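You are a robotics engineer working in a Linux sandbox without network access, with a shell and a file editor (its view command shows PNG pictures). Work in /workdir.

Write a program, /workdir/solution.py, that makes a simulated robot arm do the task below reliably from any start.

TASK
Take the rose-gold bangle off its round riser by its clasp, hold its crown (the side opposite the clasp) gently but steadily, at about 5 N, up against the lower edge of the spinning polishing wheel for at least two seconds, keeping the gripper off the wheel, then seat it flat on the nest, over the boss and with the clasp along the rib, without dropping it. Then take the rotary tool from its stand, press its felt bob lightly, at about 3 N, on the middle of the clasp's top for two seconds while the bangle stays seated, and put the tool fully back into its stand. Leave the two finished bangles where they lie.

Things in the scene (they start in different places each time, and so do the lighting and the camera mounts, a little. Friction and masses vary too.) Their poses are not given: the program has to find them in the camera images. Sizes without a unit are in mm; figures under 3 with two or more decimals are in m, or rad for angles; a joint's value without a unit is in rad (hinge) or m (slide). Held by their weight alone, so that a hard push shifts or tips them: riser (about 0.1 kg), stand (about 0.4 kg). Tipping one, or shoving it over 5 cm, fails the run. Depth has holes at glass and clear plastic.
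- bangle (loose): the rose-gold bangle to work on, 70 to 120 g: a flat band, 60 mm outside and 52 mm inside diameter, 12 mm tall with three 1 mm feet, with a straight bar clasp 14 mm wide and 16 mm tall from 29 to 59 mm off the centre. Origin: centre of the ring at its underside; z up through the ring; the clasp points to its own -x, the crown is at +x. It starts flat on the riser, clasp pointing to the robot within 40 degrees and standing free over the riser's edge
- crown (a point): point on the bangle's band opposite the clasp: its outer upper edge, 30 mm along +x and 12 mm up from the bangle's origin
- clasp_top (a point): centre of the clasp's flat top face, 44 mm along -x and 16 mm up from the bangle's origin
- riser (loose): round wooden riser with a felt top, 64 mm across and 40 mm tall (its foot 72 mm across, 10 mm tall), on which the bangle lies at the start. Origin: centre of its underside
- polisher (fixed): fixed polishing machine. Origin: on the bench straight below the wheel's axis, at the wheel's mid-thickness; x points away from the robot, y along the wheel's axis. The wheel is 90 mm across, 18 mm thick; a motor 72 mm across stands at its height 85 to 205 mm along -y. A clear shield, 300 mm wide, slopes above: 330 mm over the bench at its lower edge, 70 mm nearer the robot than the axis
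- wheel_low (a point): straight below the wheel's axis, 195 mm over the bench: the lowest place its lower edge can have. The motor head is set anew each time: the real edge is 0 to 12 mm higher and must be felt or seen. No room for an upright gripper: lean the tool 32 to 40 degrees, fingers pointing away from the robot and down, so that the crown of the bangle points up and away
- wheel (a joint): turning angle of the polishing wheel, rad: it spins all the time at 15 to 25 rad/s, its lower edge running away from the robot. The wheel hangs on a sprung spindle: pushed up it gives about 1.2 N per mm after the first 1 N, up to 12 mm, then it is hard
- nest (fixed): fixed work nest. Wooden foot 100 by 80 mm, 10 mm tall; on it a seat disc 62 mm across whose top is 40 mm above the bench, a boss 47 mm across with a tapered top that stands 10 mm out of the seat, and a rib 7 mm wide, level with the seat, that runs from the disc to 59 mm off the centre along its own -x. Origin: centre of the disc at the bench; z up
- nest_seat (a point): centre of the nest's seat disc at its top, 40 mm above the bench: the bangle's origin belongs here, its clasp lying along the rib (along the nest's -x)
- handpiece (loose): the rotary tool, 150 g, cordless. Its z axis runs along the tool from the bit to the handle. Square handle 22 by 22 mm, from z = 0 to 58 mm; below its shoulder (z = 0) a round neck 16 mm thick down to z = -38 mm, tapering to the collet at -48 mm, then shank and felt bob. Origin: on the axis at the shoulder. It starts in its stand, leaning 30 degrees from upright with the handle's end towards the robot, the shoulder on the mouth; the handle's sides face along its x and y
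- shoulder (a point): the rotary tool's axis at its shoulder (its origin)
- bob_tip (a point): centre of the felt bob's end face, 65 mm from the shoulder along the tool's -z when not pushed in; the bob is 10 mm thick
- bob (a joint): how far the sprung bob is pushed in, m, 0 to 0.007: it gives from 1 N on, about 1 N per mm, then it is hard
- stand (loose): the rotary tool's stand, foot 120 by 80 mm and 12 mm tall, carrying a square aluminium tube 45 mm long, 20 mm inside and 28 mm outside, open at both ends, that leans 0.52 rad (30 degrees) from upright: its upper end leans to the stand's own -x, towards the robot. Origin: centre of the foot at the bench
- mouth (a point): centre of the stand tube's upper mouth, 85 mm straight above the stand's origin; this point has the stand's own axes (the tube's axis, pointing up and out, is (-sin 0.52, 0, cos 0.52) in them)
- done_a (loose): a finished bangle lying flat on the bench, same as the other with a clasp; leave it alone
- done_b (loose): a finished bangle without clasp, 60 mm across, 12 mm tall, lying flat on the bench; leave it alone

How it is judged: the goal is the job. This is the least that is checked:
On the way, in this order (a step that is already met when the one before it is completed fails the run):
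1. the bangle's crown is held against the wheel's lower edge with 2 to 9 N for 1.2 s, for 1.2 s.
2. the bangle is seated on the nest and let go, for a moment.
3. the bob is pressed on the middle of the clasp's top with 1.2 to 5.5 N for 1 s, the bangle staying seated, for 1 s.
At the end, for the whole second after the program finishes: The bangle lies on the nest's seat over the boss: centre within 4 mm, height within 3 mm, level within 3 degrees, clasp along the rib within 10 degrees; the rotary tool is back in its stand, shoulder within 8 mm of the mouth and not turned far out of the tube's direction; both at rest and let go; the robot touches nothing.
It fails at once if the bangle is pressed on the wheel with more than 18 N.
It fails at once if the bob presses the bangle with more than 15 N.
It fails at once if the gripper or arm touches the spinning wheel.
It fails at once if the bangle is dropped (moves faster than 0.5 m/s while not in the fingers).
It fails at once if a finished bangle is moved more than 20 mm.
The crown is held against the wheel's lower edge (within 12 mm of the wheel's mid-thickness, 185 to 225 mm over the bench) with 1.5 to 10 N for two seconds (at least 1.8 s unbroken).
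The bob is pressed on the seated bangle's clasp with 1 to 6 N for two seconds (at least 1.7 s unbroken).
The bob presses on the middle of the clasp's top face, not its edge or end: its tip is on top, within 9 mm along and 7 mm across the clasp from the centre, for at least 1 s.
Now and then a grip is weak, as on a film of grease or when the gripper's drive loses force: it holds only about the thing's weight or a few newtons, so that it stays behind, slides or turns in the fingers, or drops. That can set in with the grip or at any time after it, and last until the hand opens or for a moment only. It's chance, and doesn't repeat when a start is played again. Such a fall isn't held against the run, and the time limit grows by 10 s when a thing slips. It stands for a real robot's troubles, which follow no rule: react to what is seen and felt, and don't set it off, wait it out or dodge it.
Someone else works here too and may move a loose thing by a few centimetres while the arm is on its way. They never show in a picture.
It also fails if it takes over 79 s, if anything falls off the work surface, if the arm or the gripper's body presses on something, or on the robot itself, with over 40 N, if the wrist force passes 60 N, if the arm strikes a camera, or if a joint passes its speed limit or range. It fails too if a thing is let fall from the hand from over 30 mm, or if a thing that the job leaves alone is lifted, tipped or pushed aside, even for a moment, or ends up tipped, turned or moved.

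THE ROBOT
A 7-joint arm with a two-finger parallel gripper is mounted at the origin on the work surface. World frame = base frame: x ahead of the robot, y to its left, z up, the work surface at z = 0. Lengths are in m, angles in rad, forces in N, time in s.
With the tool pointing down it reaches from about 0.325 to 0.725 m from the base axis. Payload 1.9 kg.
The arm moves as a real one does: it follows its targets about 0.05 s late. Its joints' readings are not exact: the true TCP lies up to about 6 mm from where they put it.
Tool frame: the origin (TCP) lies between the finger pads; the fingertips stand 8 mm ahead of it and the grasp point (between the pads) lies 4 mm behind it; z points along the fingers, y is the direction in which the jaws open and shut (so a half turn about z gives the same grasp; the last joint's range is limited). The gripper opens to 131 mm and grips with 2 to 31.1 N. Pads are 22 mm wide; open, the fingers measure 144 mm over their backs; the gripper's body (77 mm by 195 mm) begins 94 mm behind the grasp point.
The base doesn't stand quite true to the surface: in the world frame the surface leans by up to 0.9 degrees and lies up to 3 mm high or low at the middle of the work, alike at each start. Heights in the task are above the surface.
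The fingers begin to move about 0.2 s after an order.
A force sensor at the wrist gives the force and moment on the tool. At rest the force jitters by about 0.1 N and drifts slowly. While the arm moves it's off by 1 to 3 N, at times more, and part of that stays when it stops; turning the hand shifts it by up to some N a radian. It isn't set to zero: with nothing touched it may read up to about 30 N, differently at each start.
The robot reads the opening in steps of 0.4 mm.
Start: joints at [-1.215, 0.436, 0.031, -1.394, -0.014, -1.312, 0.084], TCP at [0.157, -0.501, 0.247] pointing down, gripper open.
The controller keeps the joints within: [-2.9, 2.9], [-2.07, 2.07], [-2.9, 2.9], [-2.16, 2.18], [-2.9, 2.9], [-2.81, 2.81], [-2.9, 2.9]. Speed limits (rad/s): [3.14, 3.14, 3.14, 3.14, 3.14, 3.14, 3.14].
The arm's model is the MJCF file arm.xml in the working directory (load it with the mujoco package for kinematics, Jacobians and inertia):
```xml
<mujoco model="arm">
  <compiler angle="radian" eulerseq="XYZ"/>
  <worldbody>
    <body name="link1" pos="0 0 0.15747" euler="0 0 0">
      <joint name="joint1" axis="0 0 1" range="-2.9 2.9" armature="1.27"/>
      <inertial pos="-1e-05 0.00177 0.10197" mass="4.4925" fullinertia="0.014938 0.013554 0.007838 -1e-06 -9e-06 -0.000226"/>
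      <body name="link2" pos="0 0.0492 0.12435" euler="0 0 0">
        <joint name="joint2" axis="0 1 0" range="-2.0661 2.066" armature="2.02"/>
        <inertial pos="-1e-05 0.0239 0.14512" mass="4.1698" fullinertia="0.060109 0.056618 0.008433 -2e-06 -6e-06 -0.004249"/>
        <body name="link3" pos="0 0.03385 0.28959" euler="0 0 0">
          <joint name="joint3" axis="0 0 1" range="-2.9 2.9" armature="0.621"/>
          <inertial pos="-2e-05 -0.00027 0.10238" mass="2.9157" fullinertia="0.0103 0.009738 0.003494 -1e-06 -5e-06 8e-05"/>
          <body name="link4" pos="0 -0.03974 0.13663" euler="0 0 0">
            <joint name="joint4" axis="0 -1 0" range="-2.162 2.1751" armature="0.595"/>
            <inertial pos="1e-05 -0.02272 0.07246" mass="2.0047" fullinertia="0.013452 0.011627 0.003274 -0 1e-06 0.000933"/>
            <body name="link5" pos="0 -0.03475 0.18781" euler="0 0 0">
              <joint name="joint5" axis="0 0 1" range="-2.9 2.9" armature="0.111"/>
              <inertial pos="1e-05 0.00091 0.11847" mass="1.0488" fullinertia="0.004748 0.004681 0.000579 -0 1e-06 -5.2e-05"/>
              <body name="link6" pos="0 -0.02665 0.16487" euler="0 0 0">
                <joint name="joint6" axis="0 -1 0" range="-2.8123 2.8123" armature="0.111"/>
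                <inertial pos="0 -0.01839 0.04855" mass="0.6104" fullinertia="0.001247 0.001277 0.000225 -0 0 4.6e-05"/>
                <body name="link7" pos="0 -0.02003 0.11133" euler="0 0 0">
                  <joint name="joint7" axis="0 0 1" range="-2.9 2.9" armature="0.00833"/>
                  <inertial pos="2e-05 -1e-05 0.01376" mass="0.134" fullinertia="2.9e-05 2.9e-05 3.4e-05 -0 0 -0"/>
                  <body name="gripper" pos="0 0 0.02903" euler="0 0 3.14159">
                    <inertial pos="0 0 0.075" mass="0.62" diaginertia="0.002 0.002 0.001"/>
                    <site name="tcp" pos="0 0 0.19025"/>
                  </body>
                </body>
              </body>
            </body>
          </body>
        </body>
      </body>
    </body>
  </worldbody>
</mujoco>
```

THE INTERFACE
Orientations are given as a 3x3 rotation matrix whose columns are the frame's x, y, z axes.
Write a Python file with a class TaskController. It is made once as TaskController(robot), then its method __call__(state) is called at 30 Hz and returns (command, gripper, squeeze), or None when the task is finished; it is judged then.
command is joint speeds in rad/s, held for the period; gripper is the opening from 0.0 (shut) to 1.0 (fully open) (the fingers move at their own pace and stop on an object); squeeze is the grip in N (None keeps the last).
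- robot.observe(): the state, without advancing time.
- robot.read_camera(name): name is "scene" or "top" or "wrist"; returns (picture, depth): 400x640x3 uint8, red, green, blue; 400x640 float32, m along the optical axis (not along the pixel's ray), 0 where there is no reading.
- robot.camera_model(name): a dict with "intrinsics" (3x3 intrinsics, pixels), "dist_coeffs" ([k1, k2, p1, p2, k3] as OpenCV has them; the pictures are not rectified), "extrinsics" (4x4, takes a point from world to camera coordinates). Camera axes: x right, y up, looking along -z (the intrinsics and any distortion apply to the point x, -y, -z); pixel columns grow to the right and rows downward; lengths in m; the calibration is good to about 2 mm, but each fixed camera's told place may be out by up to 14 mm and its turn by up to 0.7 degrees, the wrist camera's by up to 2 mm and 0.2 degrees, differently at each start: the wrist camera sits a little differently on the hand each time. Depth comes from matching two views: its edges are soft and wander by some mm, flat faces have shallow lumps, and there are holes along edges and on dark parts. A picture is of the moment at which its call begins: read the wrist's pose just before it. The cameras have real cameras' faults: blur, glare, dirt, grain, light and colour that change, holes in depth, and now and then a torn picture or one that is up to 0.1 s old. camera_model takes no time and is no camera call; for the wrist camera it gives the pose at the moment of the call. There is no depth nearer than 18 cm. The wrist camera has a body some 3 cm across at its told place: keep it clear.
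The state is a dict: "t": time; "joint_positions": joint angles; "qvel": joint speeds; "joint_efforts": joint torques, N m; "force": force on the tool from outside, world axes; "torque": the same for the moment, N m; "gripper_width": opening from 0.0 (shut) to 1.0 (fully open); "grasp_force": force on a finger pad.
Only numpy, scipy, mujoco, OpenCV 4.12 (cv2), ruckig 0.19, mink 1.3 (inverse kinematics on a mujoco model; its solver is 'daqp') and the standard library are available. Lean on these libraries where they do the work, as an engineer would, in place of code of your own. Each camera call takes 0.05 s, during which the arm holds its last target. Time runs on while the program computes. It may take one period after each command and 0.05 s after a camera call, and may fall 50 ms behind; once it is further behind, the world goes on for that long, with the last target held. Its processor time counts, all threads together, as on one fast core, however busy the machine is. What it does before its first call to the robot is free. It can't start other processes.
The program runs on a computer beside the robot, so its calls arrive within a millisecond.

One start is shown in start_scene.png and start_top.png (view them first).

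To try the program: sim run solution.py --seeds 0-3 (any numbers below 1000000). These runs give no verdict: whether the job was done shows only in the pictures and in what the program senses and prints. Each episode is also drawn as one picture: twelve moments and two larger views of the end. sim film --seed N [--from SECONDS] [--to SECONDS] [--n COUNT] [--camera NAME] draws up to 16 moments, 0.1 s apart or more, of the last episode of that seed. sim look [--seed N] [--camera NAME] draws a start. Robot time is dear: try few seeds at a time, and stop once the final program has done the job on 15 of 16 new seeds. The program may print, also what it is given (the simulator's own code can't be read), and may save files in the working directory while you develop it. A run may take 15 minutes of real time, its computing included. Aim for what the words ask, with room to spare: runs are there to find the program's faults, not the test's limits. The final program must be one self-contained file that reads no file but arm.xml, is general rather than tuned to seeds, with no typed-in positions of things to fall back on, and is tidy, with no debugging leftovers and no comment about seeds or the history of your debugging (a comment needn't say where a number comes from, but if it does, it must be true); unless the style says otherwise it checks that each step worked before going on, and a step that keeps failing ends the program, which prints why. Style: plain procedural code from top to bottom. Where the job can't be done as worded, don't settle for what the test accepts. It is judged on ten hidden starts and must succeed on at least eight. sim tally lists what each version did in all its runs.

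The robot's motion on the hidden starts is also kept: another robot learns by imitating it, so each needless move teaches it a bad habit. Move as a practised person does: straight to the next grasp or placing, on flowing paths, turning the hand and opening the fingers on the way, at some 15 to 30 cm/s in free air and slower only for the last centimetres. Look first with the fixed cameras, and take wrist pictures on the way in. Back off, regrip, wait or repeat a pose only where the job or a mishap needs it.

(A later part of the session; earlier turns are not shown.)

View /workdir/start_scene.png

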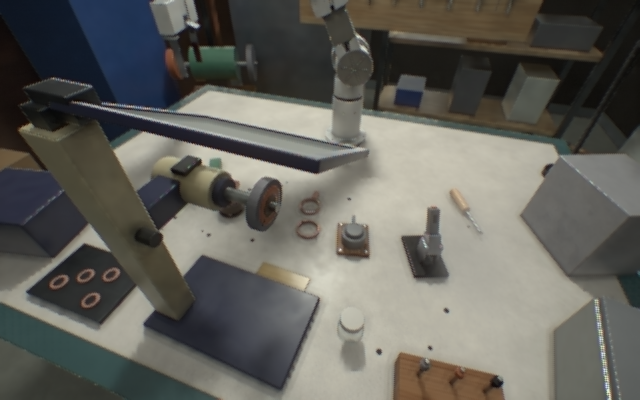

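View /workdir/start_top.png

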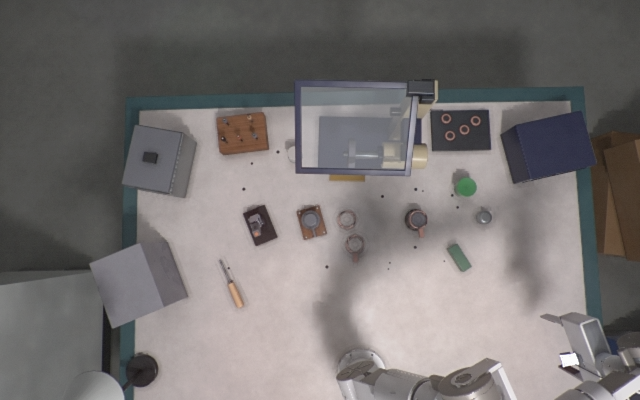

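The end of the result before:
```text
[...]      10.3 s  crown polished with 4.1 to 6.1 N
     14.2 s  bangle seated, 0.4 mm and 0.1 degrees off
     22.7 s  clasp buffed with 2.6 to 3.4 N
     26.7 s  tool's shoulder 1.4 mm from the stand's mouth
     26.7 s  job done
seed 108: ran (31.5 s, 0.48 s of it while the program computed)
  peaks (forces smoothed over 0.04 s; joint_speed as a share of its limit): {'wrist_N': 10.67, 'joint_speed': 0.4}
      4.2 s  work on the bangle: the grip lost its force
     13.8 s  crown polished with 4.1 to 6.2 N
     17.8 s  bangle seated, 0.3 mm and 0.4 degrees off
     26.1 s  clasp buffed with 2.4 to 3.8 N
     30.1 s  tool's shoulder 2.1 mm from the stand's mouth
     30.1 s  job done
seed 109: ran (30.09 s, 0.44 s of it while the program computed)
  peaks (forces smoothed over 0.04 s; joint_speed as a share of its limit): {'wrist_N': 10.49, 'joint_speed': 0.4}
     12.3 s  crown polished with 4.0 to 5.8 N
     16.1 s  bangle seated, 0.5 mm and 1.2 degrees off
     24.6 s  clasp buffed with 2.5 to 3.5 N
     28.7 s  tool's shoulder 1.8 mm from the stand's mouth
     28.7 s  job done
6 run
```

```bash
cd /workdir && sim film --seed 109 --from 0 --to 7.5 --n 16 --camera wrist; sed -i 's/WHEEL_FORCE, 27/WHEEL_FORCE, 34/; s/5.0, 27 \* MM/5.0, 34 * MM/' v3.py; cat v3.py hook.py > dev.py; sim run dev.py --seeds 106 | cut -c1-150 | tee last.txt; python pl.py $(grep -o 'r[0-9]*\.pkl' last.txt | sed 's/.pkl//'); ls -t pics | head -5
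```

```text
picture: /workdir/pics/part_5_109.png
seed 106: ran (32.25 s, 0.43 s of it while the program computed)
  peaks (forces smoothed over 0.04 s; joint_speed as a share of its limit): {'wrist_N': 6.98, 'joint_speed': 0.39}
  printed:
     0.00 nest      [ 454.9  150.2    1.7 |   5.0  -0.6  -0.5] 0.9741
     0.00 stand     [ 494.2  337.7   -0.6 |  18.1  -0.7  -0.3] 0.9539
     0.00 polisher  [ 687.4  -42.7    0.8 |   0.2  -0.5  -0.5] 0.949
     0.00 finished  [ 504.0   13.0    0.0 | -112.0  -0.0   0.0] 0.0
     0.00 finished  [ 400.5   -0.5    0.0 |  44.0  -0.0   0.0] 0.0
     0.00 bangle    [ 436.5 -203.0   40.0 |  20.0  -0.0   0.0] 0.0
     2.33 bangle    [ 440.5 -198.1   40.9 |  12.7  -0.6   0.0] 0.962
     2.85 bangle    [ 439.9 -198.2   40.8 |  12.9  -0.6   0.0] 0.9631
    3.93 SAG True 13.1
    4.1 s, work on the bangle: the grip lost its force
    4.77 SAG False 2.6
     5.87 bangle    [ 440.0 -198.4   40.6 |  12.2  -0.6   0.0] 0.9689
     6.38 bangle    [ 439.8 -198.3   40.7 |  12.8  -0.6   0.0] 0.9601
     7.77 grip      [  -0.5    0.2    0.1 |   0.0  -3.1   0.0] 0.9916
     9.15 polisher  [ 688.0  -33.1   -3.6 |   0.0  -0.6  -0.4] 0.9068
     9.15 grip      [  -0.5    0.2   -0.1 |   0.0  -0.4   0.0] 0.9929
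    14.30 pressed   [  -0.1   -0.7  213.5 |   0.1  38.0  -0.1] 1.0
    15.90 nest      [ 457.1  158.3   -2.6 |   8.2  -0.7  -0.1] 0.9832
    15.90 grip      [  -0.7    0.0    0.1 |   0.0  -1.5   0.0] 0.9805
    16.35 nest      [ 457.4  158.1   -2.5 |   8.0  -0.7  -0.1] 0.9823
    18.17 seated bangle [  -0.0    0.2    0.1 |  -1.0  -0.0   0.0] 0.9677
    19.42 tool      [ 495.7  344.2   79.4 |  18.7  29.0  -0.3] 0.9413
    19.90 tool      [ 495.7  343.7   79.4 |  18.9  29.0  -0.3] 0.9488
    21.38 grip      [   0.9   -0.3    1.1 |   0.0  -1.0   0.0] 0.9888
    22.87 grip      [   0.5   -0.3    0.3 |   0.0   0.1   0.0] 0.7592
    23.52 seated bangle [   0.2    0.0    0.5 |   0.8  -0.0  -0.0] 0.8807
    23.52 grip      [   0.3   -0.1   -0.1 |   0.0   0.5   0.0] 0.7762
    26.83 pressed   [   0.4   -1.2   -2.5 |  11.9   0.8  -0.1] 1.0
    27.90 stand     [ 495.0  343.6   -5.2 |  19.7  -0.8  -0.2] 0.9058
    27.90 grip      [   0.5   -0.5    0.5 |   0.0   0.2   0.0] 1.0286
    28.32 stand     [ 494.9  342.7   -5.2 |  19.3  -0.9  -0.2] 0.8414
    30.90 tool      [ 495.5  343.3   79.3 |  19.1  28.9  -0.3] 0.9519
    30.90 end       [  -1.9   -0.4    0.5 |  -0.0  -0.0  -0.0] 1.0
    data/r691.pkl
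seed 106 drawn, picture: /workdir/pics/film_57_106.png
1 run
b.png
a.png
film_57_106.png
part_5_109.png
film_56_109.png
```

View /workdir/pics/part_5_109.png

View /workdir/pics/a.png

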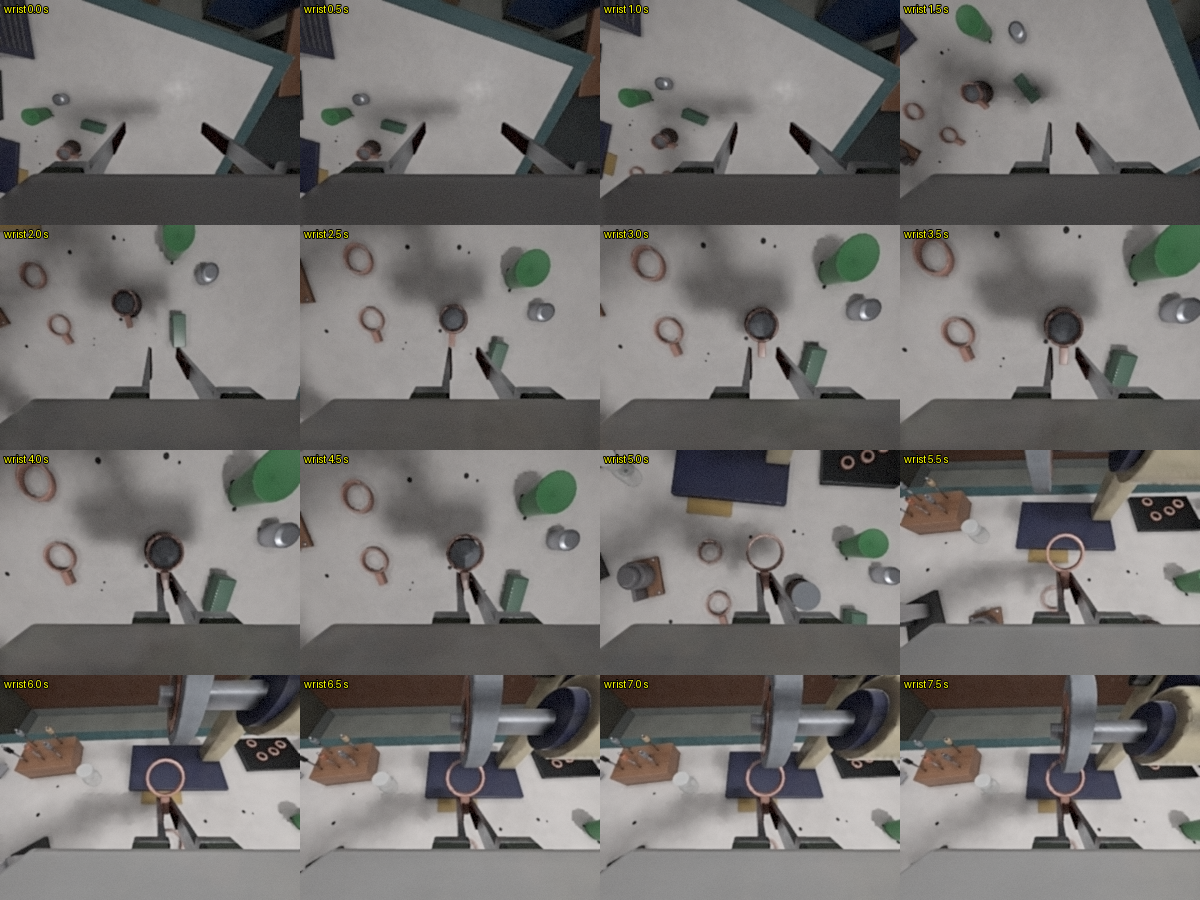

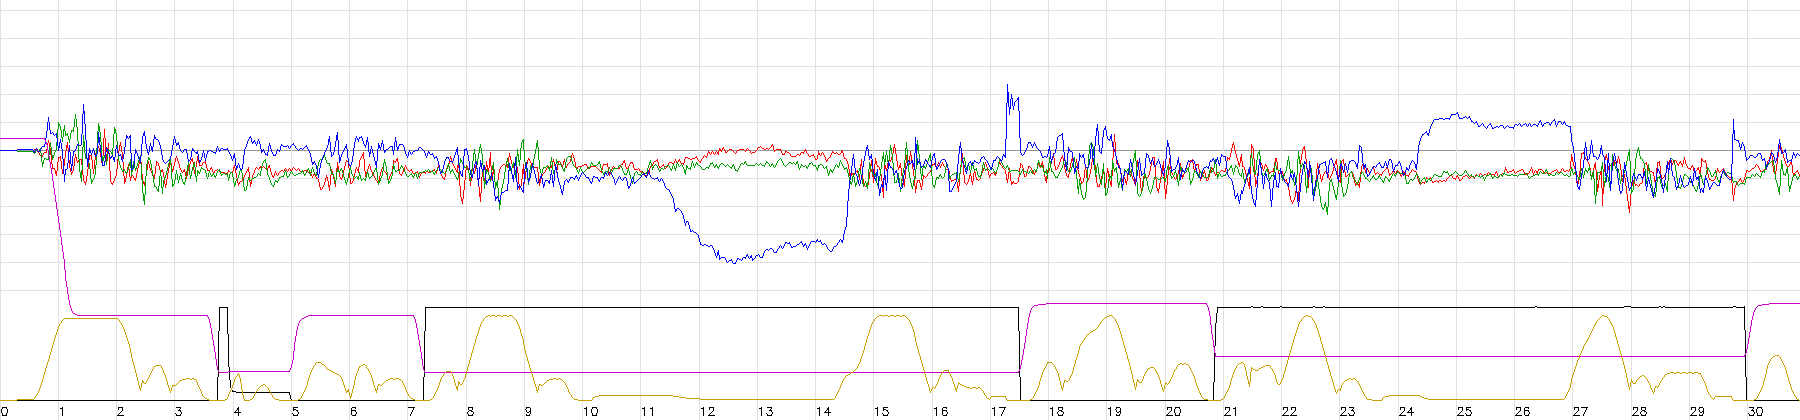

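```bash
cd /workdir && sim film --seed 109 --from 7.5 --to 12.6 --n 16 --camera wrist; sim run dev.py --seeds 109 | cut -c1-150 > last.txt; grep -E "seed|peaks|SAG|pressed|grip|work" last.txt; python pl.py $(grep -o 'r[0-9]*\.pkl' last.txt | sed 's/.pkl//')
```

View /workdir/pics/a.png

View /workdir/pics/part_6_109.png

```text
picture: /workdir/pics/part_6_109.png
seed 109: ran (28.02 s, 0.47 s of it while the program computed)
  peaks (forces smoothed over 0.04 s; joint_speed as a share of its limit): {'wrist_N': 6.93, 'joint_speed': 0.4}
     4.21 grip      [   0.4   -1.5   -0.5 |   0.0  -2.0   0.0] 0.8957
     5.79 grip      [   0.1    0.3   -0.1 |   0.0  -3.1   0.0] 0.9795
    10.41 pressed   [  -0.1   -0.6  207.4 |   0.1  38.0  -0.1] 1.0
    11.84 grip      [  -0.3    0.1   -0.9 |   0.0  -1.6   0.0] 0.9263
    17.29 grip      [   0.2    0.1    0.7 |   0.0   0.5   0.0] 0.9513
    18.68 grip      [   0.6   -0.0   -1.2 |   0.0   2.3   0.0] 0.9897
    19.32 grip      [  -0.2   -0.3   -1.5 |   0.0   1.4   0.0] 0.9968
    22.57 pressed   [   0.1   -1.2   -2.3 |  14.4   0.8  -0.0] 1.0
    23.54 grip      [   0.8   -0.2    1.4 |   0.0   0.7   0.0] 1.0315
seed 109 drawn, picture: /workdir/pics/film_58_109.png
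```

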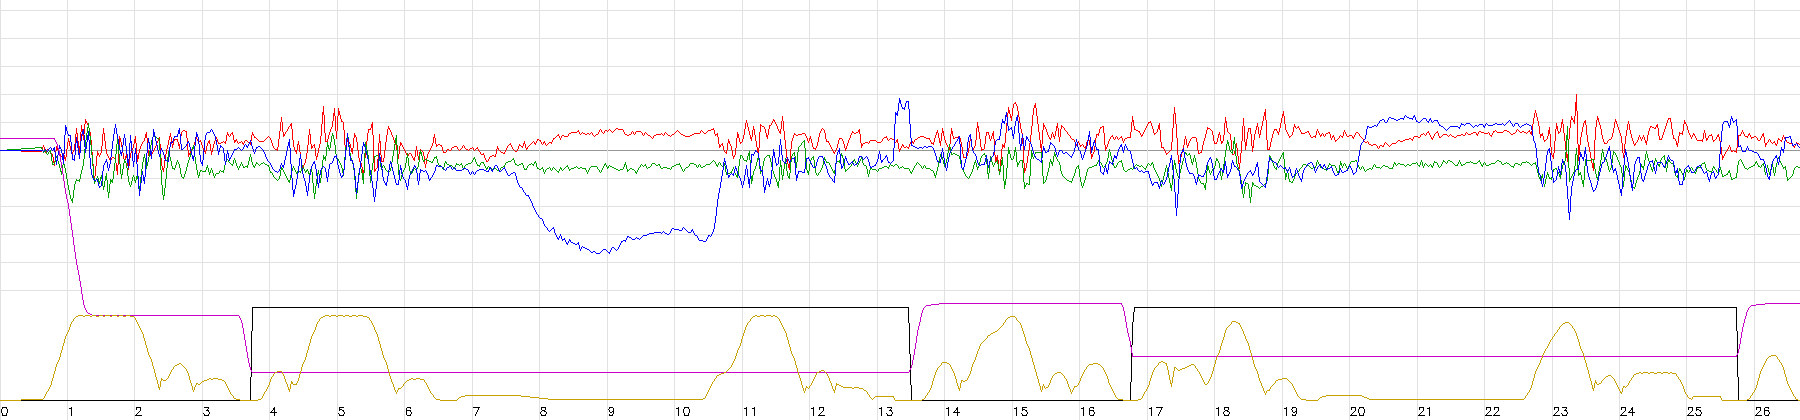

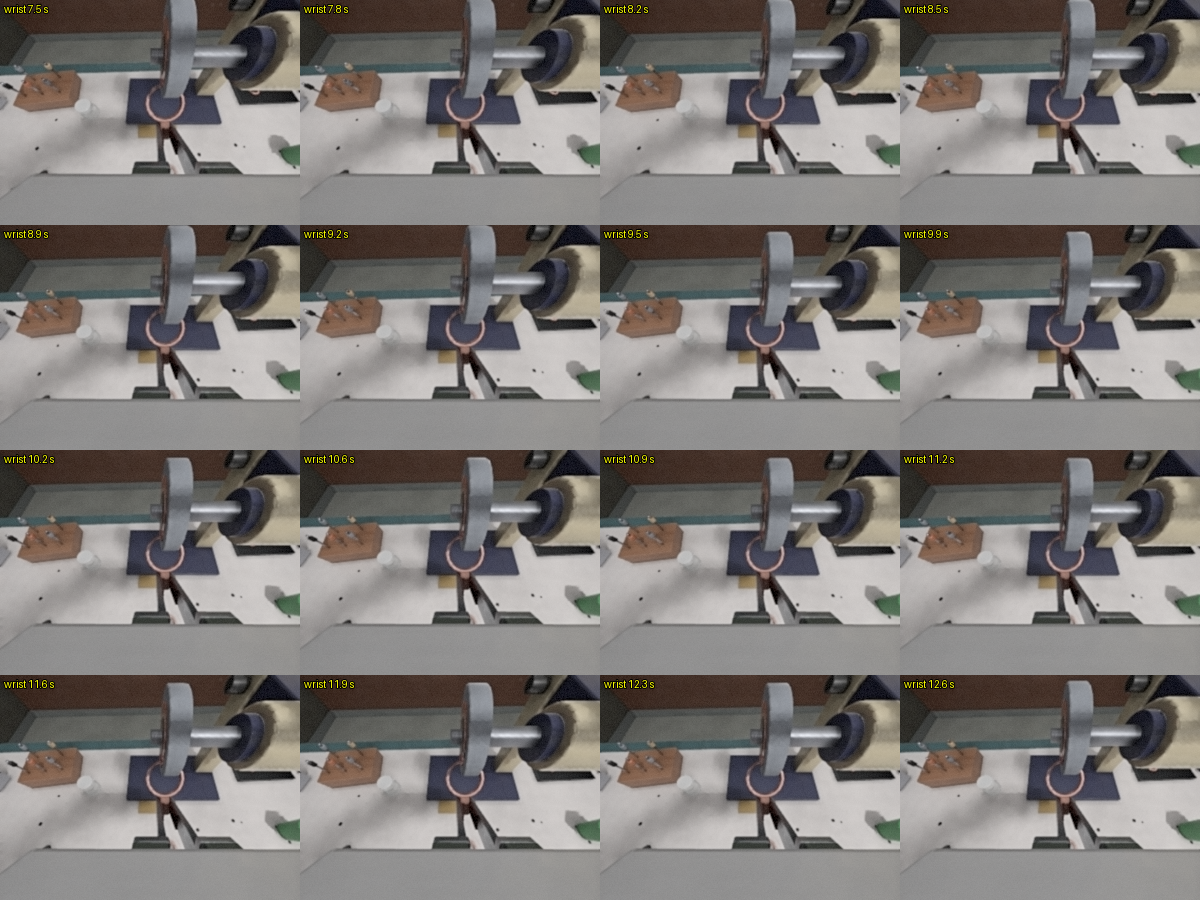

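```bash
cd /workdir && sim run solution.py --seeds 110-114 | grep -v "printed" | sed 's/(forces.*limit)//'
```

```text
seed 110: ran (27.99 s, 0.51 s of it while the program computed)
  peaks : {'wrist_N': 6.97, 'joint_speed': 0.41}
     10.2 s  crown polished with 4.1 to 6.0 N
     14.0 s  bangle seated, 0.7 mm and 0.3 degrees off
     22.5 s  clasp buffed with 2.4 to 3.3 N
     26.6 s  tool's shoulder 1.7 mm from the stand's mouth
     26.6 s  job done
seed 111: ran (28.37 s, 0.46 s of it while the program computed)
  peaks : {'wrist_N': 8.53, 'joint_speed': 0.54}
     10.4 s  crown polished with 4.1 to 6.1 N
     14.2 s  bangle seated, 0.9 mm and 1.6 degrees off
     22.9 s  clasp buffed with 2.6 to 3.4 N
     27.0 s  tool's shoulder 2.1 mm from the stand's mouth
     27.0 s  job done
seed 112: ran (31.03 s, 0.55 s of it while the program computed)
  peaks : {'wrist_N': 6.99, 'joint_speed': 0.49}
      4.4 s  work on the bangle: the grip lost its force
     13.5 s  crown polished with 4.1 to 6.0 N
     17.2 s  bangle seated, 0.6 mm and 0.0 degrees off
     25.6 s  clasp buffed with 2.5 to 3.6 N
     29.7 s  tool's shoulder 2.2 mm from the stand's mouth
     29.7 s  job done
seed 113: ran (28.21 s, 0.49 s of it while the program computed)
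  peaks : {'wrist_N': 7.39, 'joint_speed': 0.41}
     10.3 s  crown polished with 4.0 to 5.8 N
     14.2 s  bangle seated, 0.5 mm and 0.0 degrees off
     22.8 s  clasp buffed with 2.4 to 3.4 N
     26.9 s  tool's shoulder 2.1 mm from the stand's mouth
     26.9 s  job done
seed 114: ran (36.71 s, 0.44 s of it while the program computed)
  peaks : {'wrist_N': 6.56, 'joint_speed': 0.35}
      4.2 s  work on the bangle: the grip lost its force
     13.9 s  crown polished with 4.0 to 6.0 N
     17.8 s  bangle seated, 0.2 mm and 0.2 degrees off
     21.1 s  work with the tool: the grip lost its force
     31.2 s  clasp buffed with 2.5 to 3.6 N
     35.4 s  tool's shoulder 2.3 mm from the stand's mouth
     35.4 s  job done
seed 110 drawn, picture: /workdir/pics/film_63_110.png
seed 111 drawn, picture: /workdir/pics/film_63_111.png
seed 112 drawn, picture: /workdir/pics/film_63_112.png
seed 113 drawn, picture: /workdir/pics/film_63_113.png
seed 114 drawn, picture: /workdir/pics/film_63_114.png
5 run
```

```bash
cd /workdir && sim run solution.py --seeds 115-119 | grep -v "printed" | sed 's/(forces.*limit)//'; sim tally | tail -6
```

```text
seed 115: ran (28.28 s, 0.5 s of it while the program computed)
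  peaks : {'wrist_N': 7.06, 'joint_speed': 0.33}
     10.0 s  crown polished with 4.1 to 6.3 N
     13.8 s  bangle seated, 0.1 mm and 0.5 degrees off
     22.6 s  clasp buffed with 2.5 to 3.8 N
     26.9 s  tool's shoulder 2.1 mm from the stand's mouth
     26.9 s  job done
seed 116: ran (28.24 s, 0.49 s of it while the program computed)
  peaks : {'wrist_N': 6.54, 'joint_speed': 0.42}
     10.4 s  crown polished with 4.1 to 5.8 N
     14.0 s  bangle seated, 0.5 mm and 0.2 degrees off
     22.7 s  clasp buffed with 2.5 to 3.3 N
     26.9 s  tool's shoulder 2.7 mm from the stand's mouth
     26.9 s  job done
seed 117: ran (37.03 s, 1.06 s of it while the program computed)
  peaks : {'wrist_N': 6.87, 'joint_speed': 0.43}
     10.7 s  crown polished with 4.0 to 6.0 N
     14.5 s  bangle seated, 0.5 mm and 1.0 degrees off
     19.0 s  work with the tool: the tool slid in the fingers
     31.6 s  clasp buffed with 2.5 to 3.3 N
     35.7 s  tool's shoulder 2.0 mm from the stand's mouth
     35.7 s  job done
seed 118: ran (29.14 s, 0.56 s of it while the program computed)
  peaks : {'wrist_N': 10.9, 'joint_speed': 0.39}
     11.2 s  crown polished with 4.2 to 5.9 N
     15.0 s  bangle seated, 0.7 mm and 1.0 degrees off
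     23.7 s  clasp buffed with 2.6 to 3.6 N
     27.8 s  tool's shoulder 2.1 mm from the stand's mouth
     27.8 s  job done
seed 119: ran (28.47 s, 0.56 s of it while the program computed)
  peaks : {'wrist_N': 7.25, 'joint_speed': 0.44}
     10.8 s  crown polished with 4.1 to 6.1 N
     14.5 s  bangle seated, 0.5 mm and 0.1 degrees off
     23.1 s  clasp buffed with 2.5 to 3.5 N
     27.1 s  tool's shoulder 2.1 mm from the stand's mouth
     27.1 s  job done
seed 115 drawn, picture: /workdir/pics/film_68_115.png
seed 116 drawn, picture: /workdir/pics/film_68_116.png
seed 117 drawn, picture: /workdir/pics/film_68_117.png
seed 118 drawn, picture: /workdir/pics/film_68_118.png
seed 119 drawn, picture: /workdir/pics/film_68_119.png
5 run
version 23, dev.py: 1 runs, on seeds 26; peak wrist force 6 N, highest fall 0 mm, largest shift of a thing to be left alone 0 mm
version 24, dev.py: 1 runs, on seeds 19; peak wrist force 7 N, highest fall 56 mm, largest shift of a thing to be left alone 0 mm
version 25, solution.py: 4 runs, on seeds 100-103; peak wrist force 7 N, highest fall 0 mm, largest shift of a thing to be left alone 0 mm
version 26, dev.py: 1 runs, on seeds 100; peak wrist force 7 N, highest fall 0 mm, largest shift of a thing to be left alone 0 mm
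version 27, solution.py as it stands: 16 runs, on seeds 104-119; peak wrist force 11 N, highest fall 0 mm, largest shift of a thing to be left alone 0 mm
version 28, dev.py: 2 runs, on seeds 106,109; peak wrist force 7 N, highest fall 0 mm, largest shift of a thing to be left alone 0 mm
```

```bash
cd /workdir && sim film --seed 117 --from 16.5 --to 22 --n 12 --camera wrist; python - <<'E'
import cv2,glob,numpy as np
T=[]
for s in range(104,120):
    f=[g for g in glob.glob(f'pics/film_*_{s}.png') if g.split('_')[1] in('56','63','68')][0]
    im=cv2.imread(f)
    a=cv2.resize(im[450:675,900:1200][90:175,110:250],None,fx=3,fy=3,interpolation=cv2.INTER_CUBIC)
    b=cv2.resize(im[675:,600:][180:300,170:400],(420,219),interpolation=cv2.INTER_CUBIC)
    t=np.vstack([a,b]);cv2.putText(t,str(s),(4,20),0,.7,(0,255,255),2);T.append(t)
cv2.imwrite('pics/a.png',np.vstack([np.hstack(T[i:i+4]) for i in range(0,16,4)]))
E
ls -t pics | head -3; grep -n -i "seed\|debug\|note\|TODO" solution.py; wc -l solution.py
```

View /workdir/pics/a.png

View /workdir/pics/part_7_117.png

```text
picture: /workdir/pics/part_7_117.png
a.png
part_7_117.png
film_68_119.png
1207 solution.py
```

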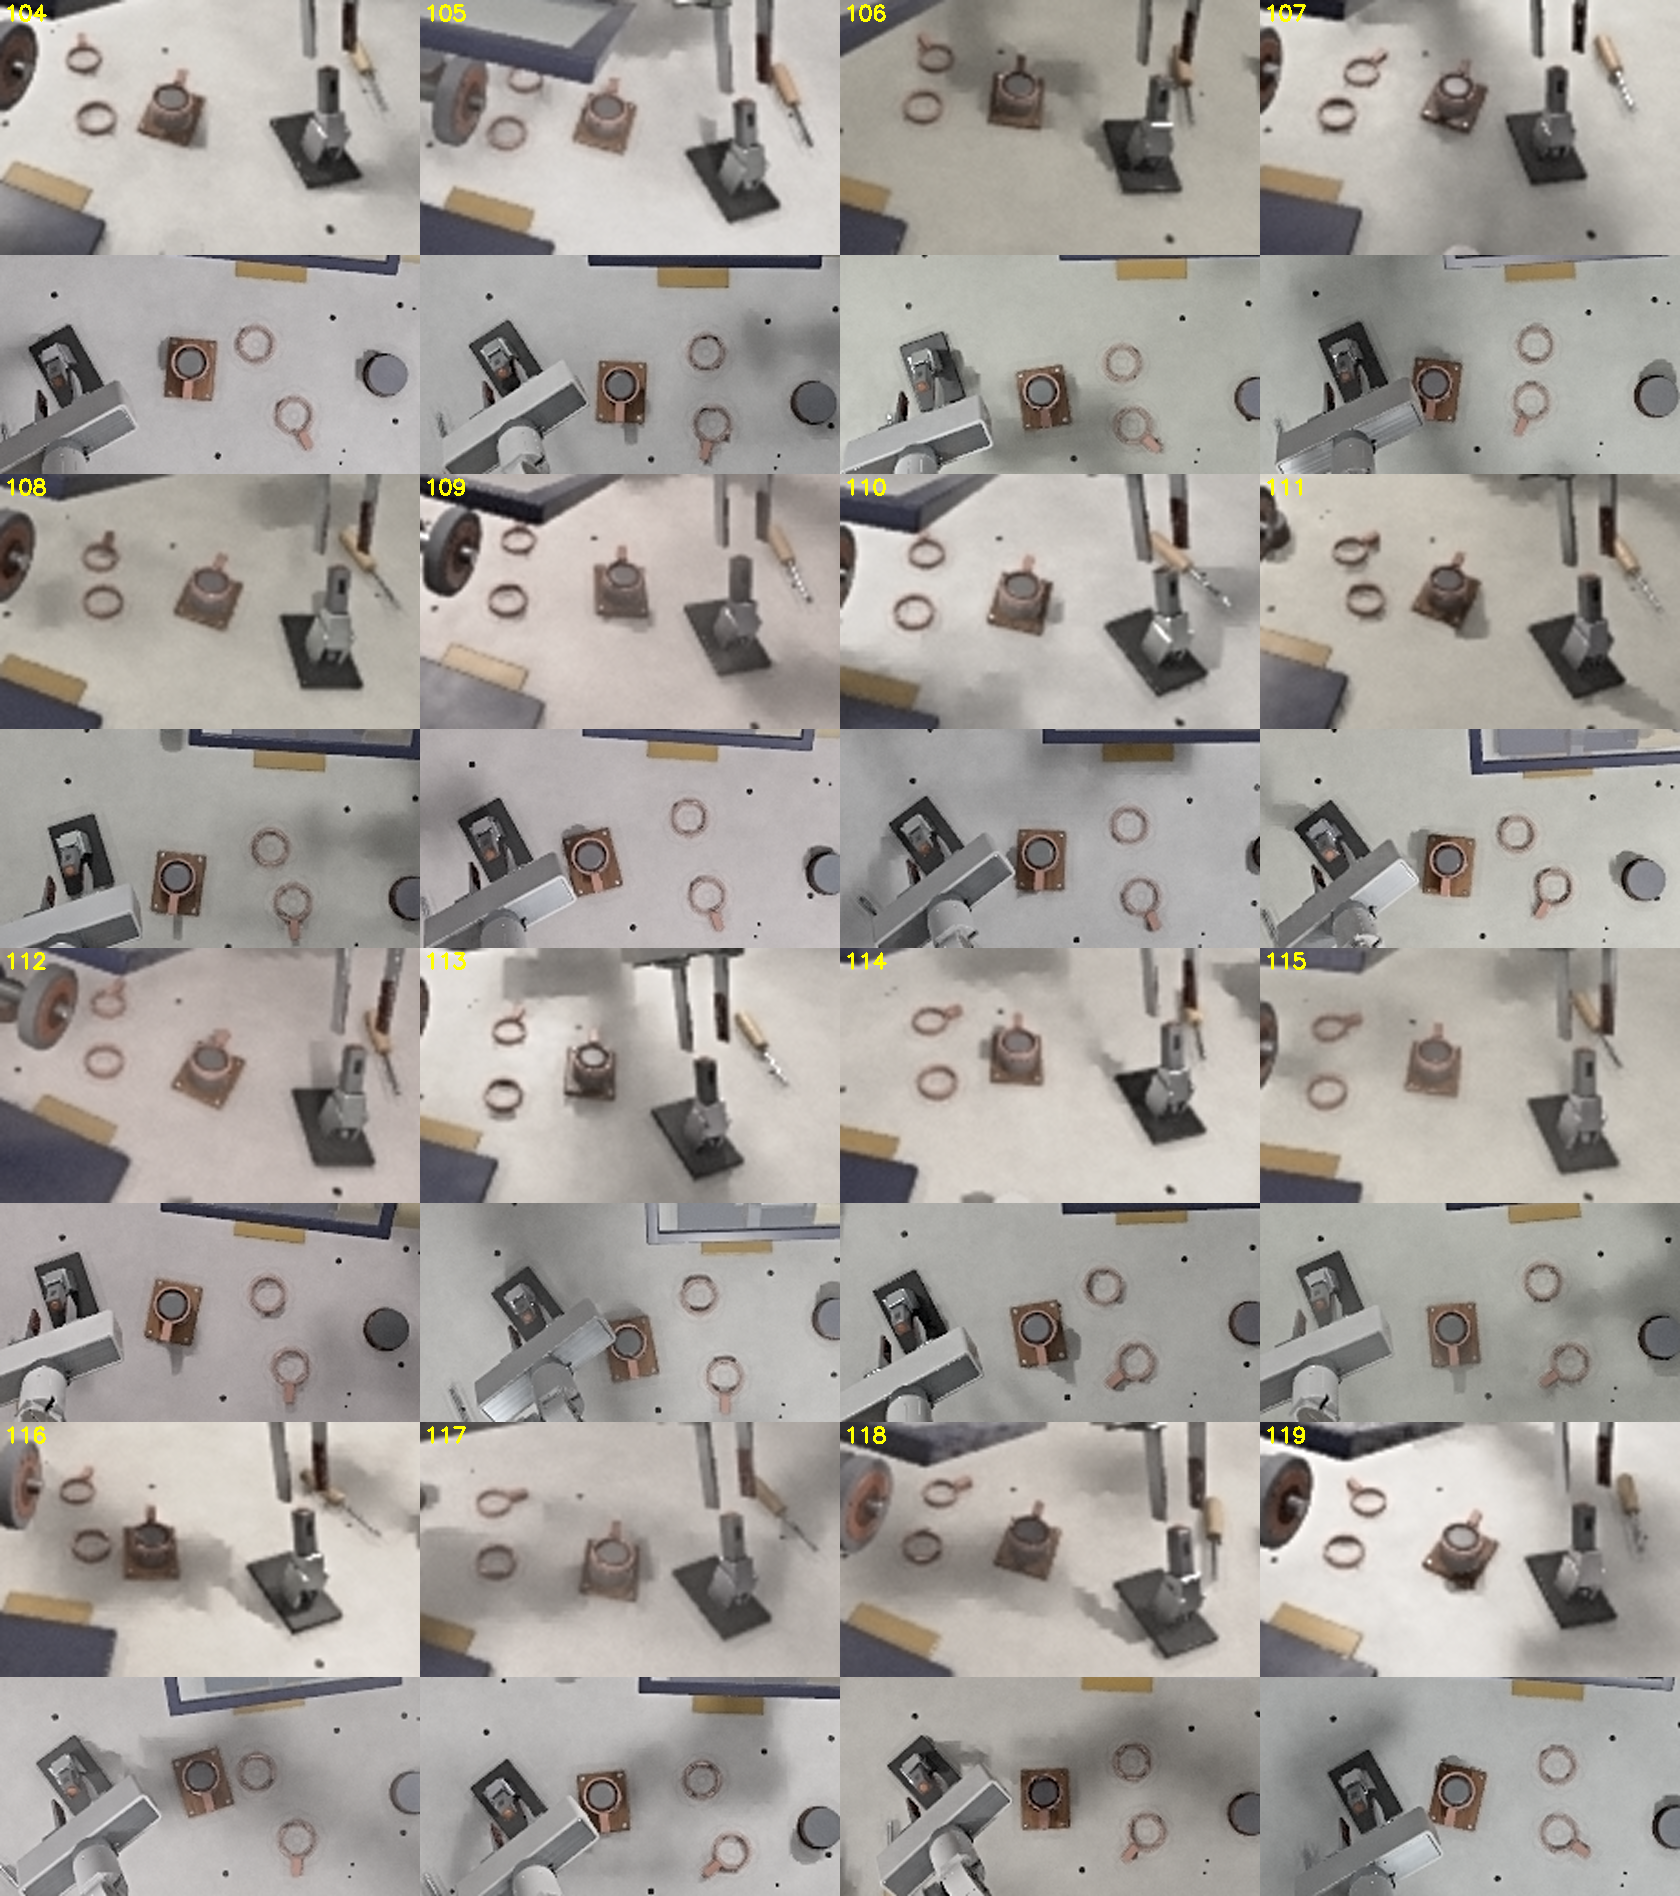

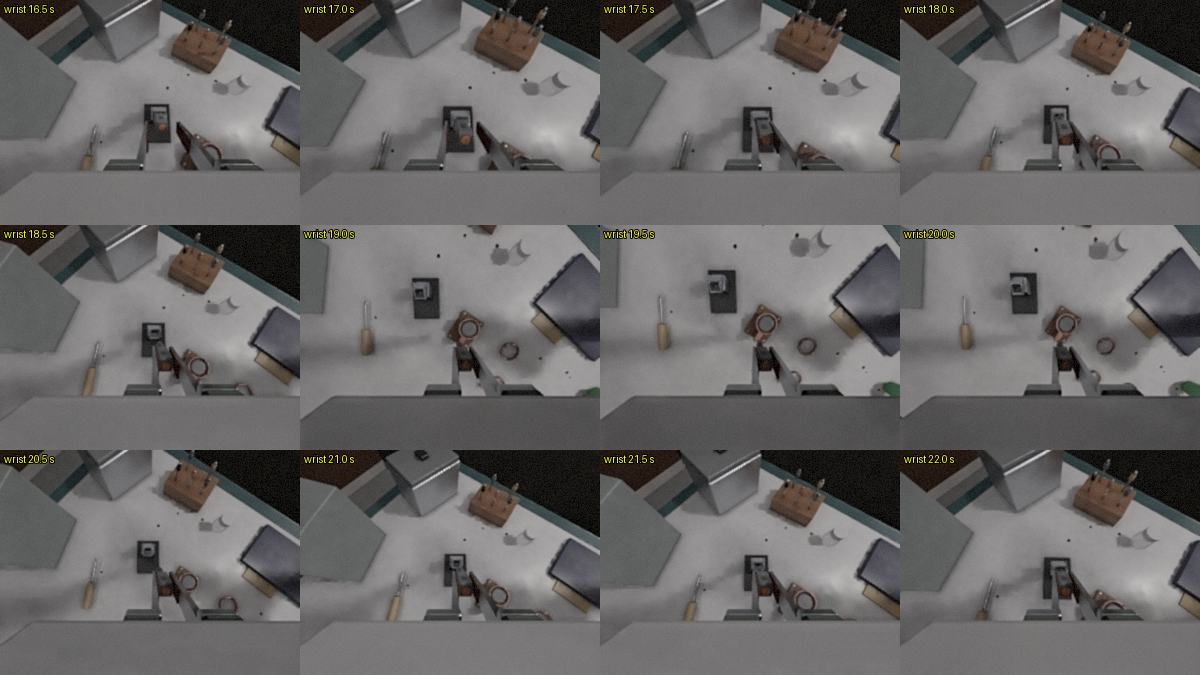

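```bash
cd /workdir && python - <<'E'
import cv2,numpy as np
im=cv2.imread('pics/part_7_117.png');T=[im[r*225:(r+1)*225,c*300:(c+1)*300] for r in range(3) for c in range(4)]
cv2.imwrite('pics/c.png',np.hstack([cv2.resize((255*(T[k][100:170,148:182]/255.)**.6).astype(np.uint8),None,fx=6,fy=6,interpolation=cv2.INTER_CUBIC) for k in range(2,11)]))
E
sim run dev.py --seeds 117 | cut -c1-150 > last.txt; grep -E "seed|peaks|SAG|pressed|grip|GRIP|work|pkl" last.txt; python pl.py $(grep -o 'r[0-9]*\.pkl' last.txt | sed 's/.pkl//')
```

View /workdir/pics/c.png

View /workdir/pics/b.png

```text
seed 117: ran (28.42 s, 0.65 s of it while the program computed)
  peaks (forces smoothed over 0.04 s; joint_speed as a share of its limit): {'wrist_N': 6.74, 'joint_speed': 0.43}
     4.55 grip      [  -0.0    0.5   -0.0 |   0.0  -1.0   0.0] 0.9807
     5.73 grip      [  -0.2   -0.0   -0.0 |   0.0  -1.4   0.0] 0.9684
    10.65 pressed   [   0.1   -0.5  208.2 |   0.1  38.0  -0.1] 1.0
    12.22 grip      [  -0.4   -0.4   -0.0 |   0.0  -1.5   0.0] 0.9796
    17.67 grip      [   0.1   -0.4    0.4 |   0.0   1.1   0.0] 0.9504
    18.98 grip      [   0.1   -0.5   -1.2 |   0.0   1.9   0.0] 0.8023
    19.63 grip      [  -0.2   -0.6   -1.4 |   0.0   1.4   0.0] 0.45
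    19.63 GRIP      [  -0.4   -0.5   -2.8 |   0.0   0.9   0.0] 0.4167
    23.13 pressed   [   0.5   -1.2   -2.4 |  33.7   0.8  -0.2] 1.0
    24.07 grip      [   0.2   -0.6    0.5 |   0.0   0.6   0.0] 1.0412
    data/r4470.pkl
seed 117 drawn, picture: /workdir/pics/film_69_117.png
```

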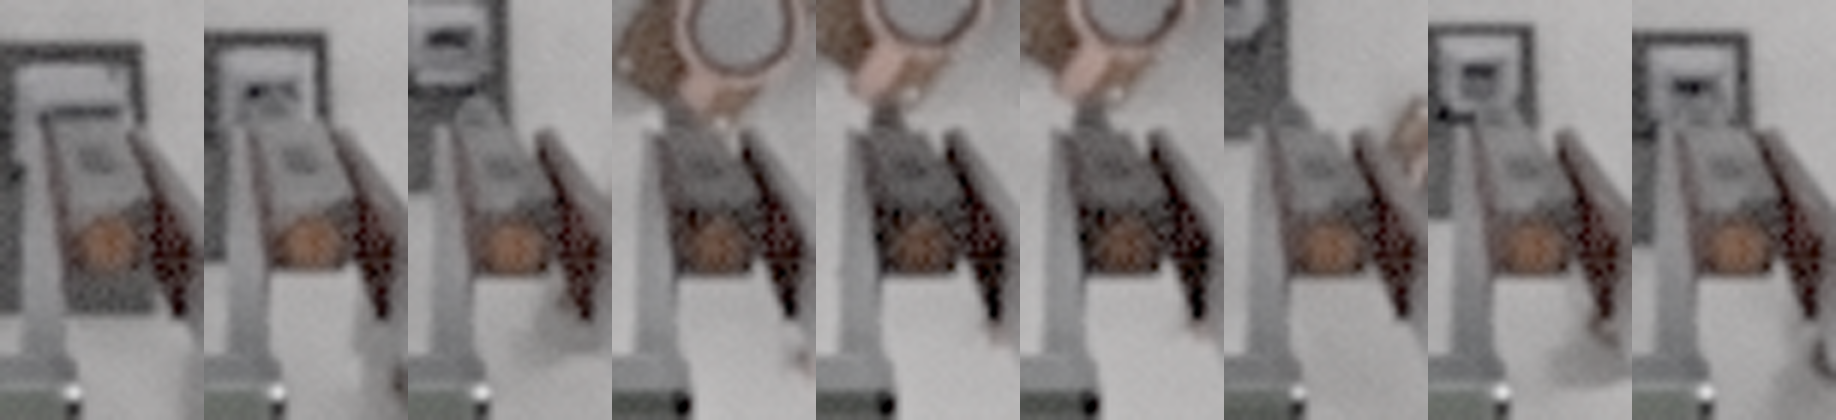

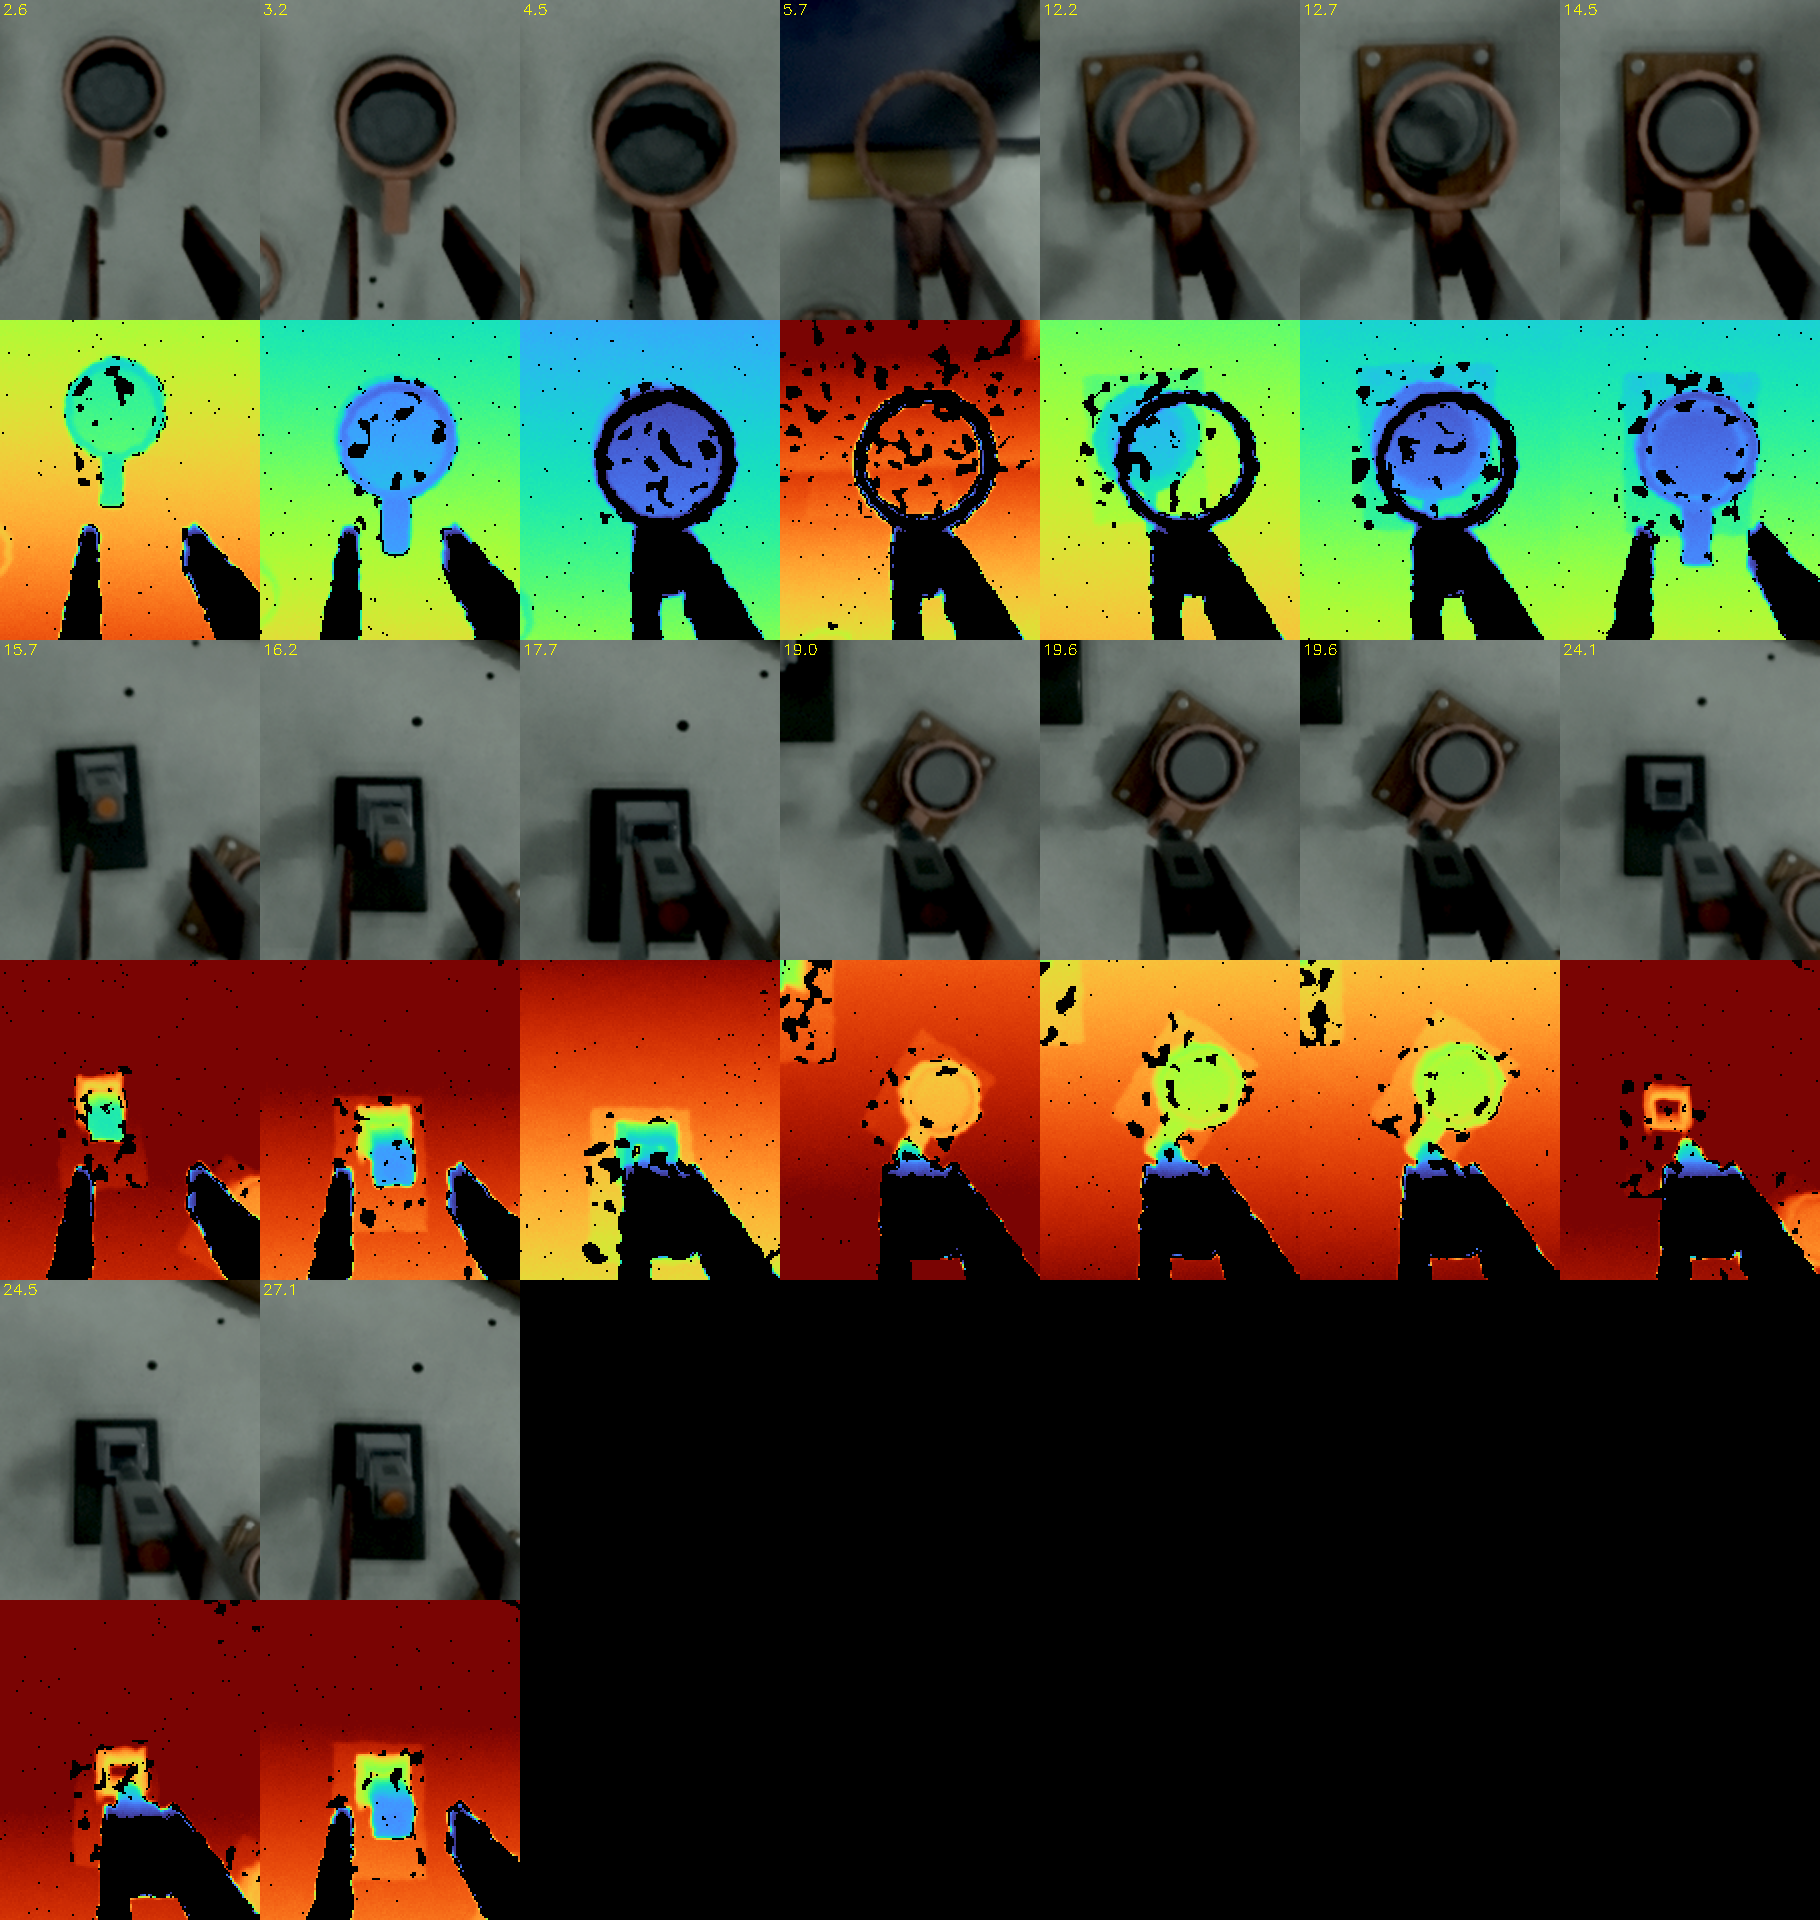

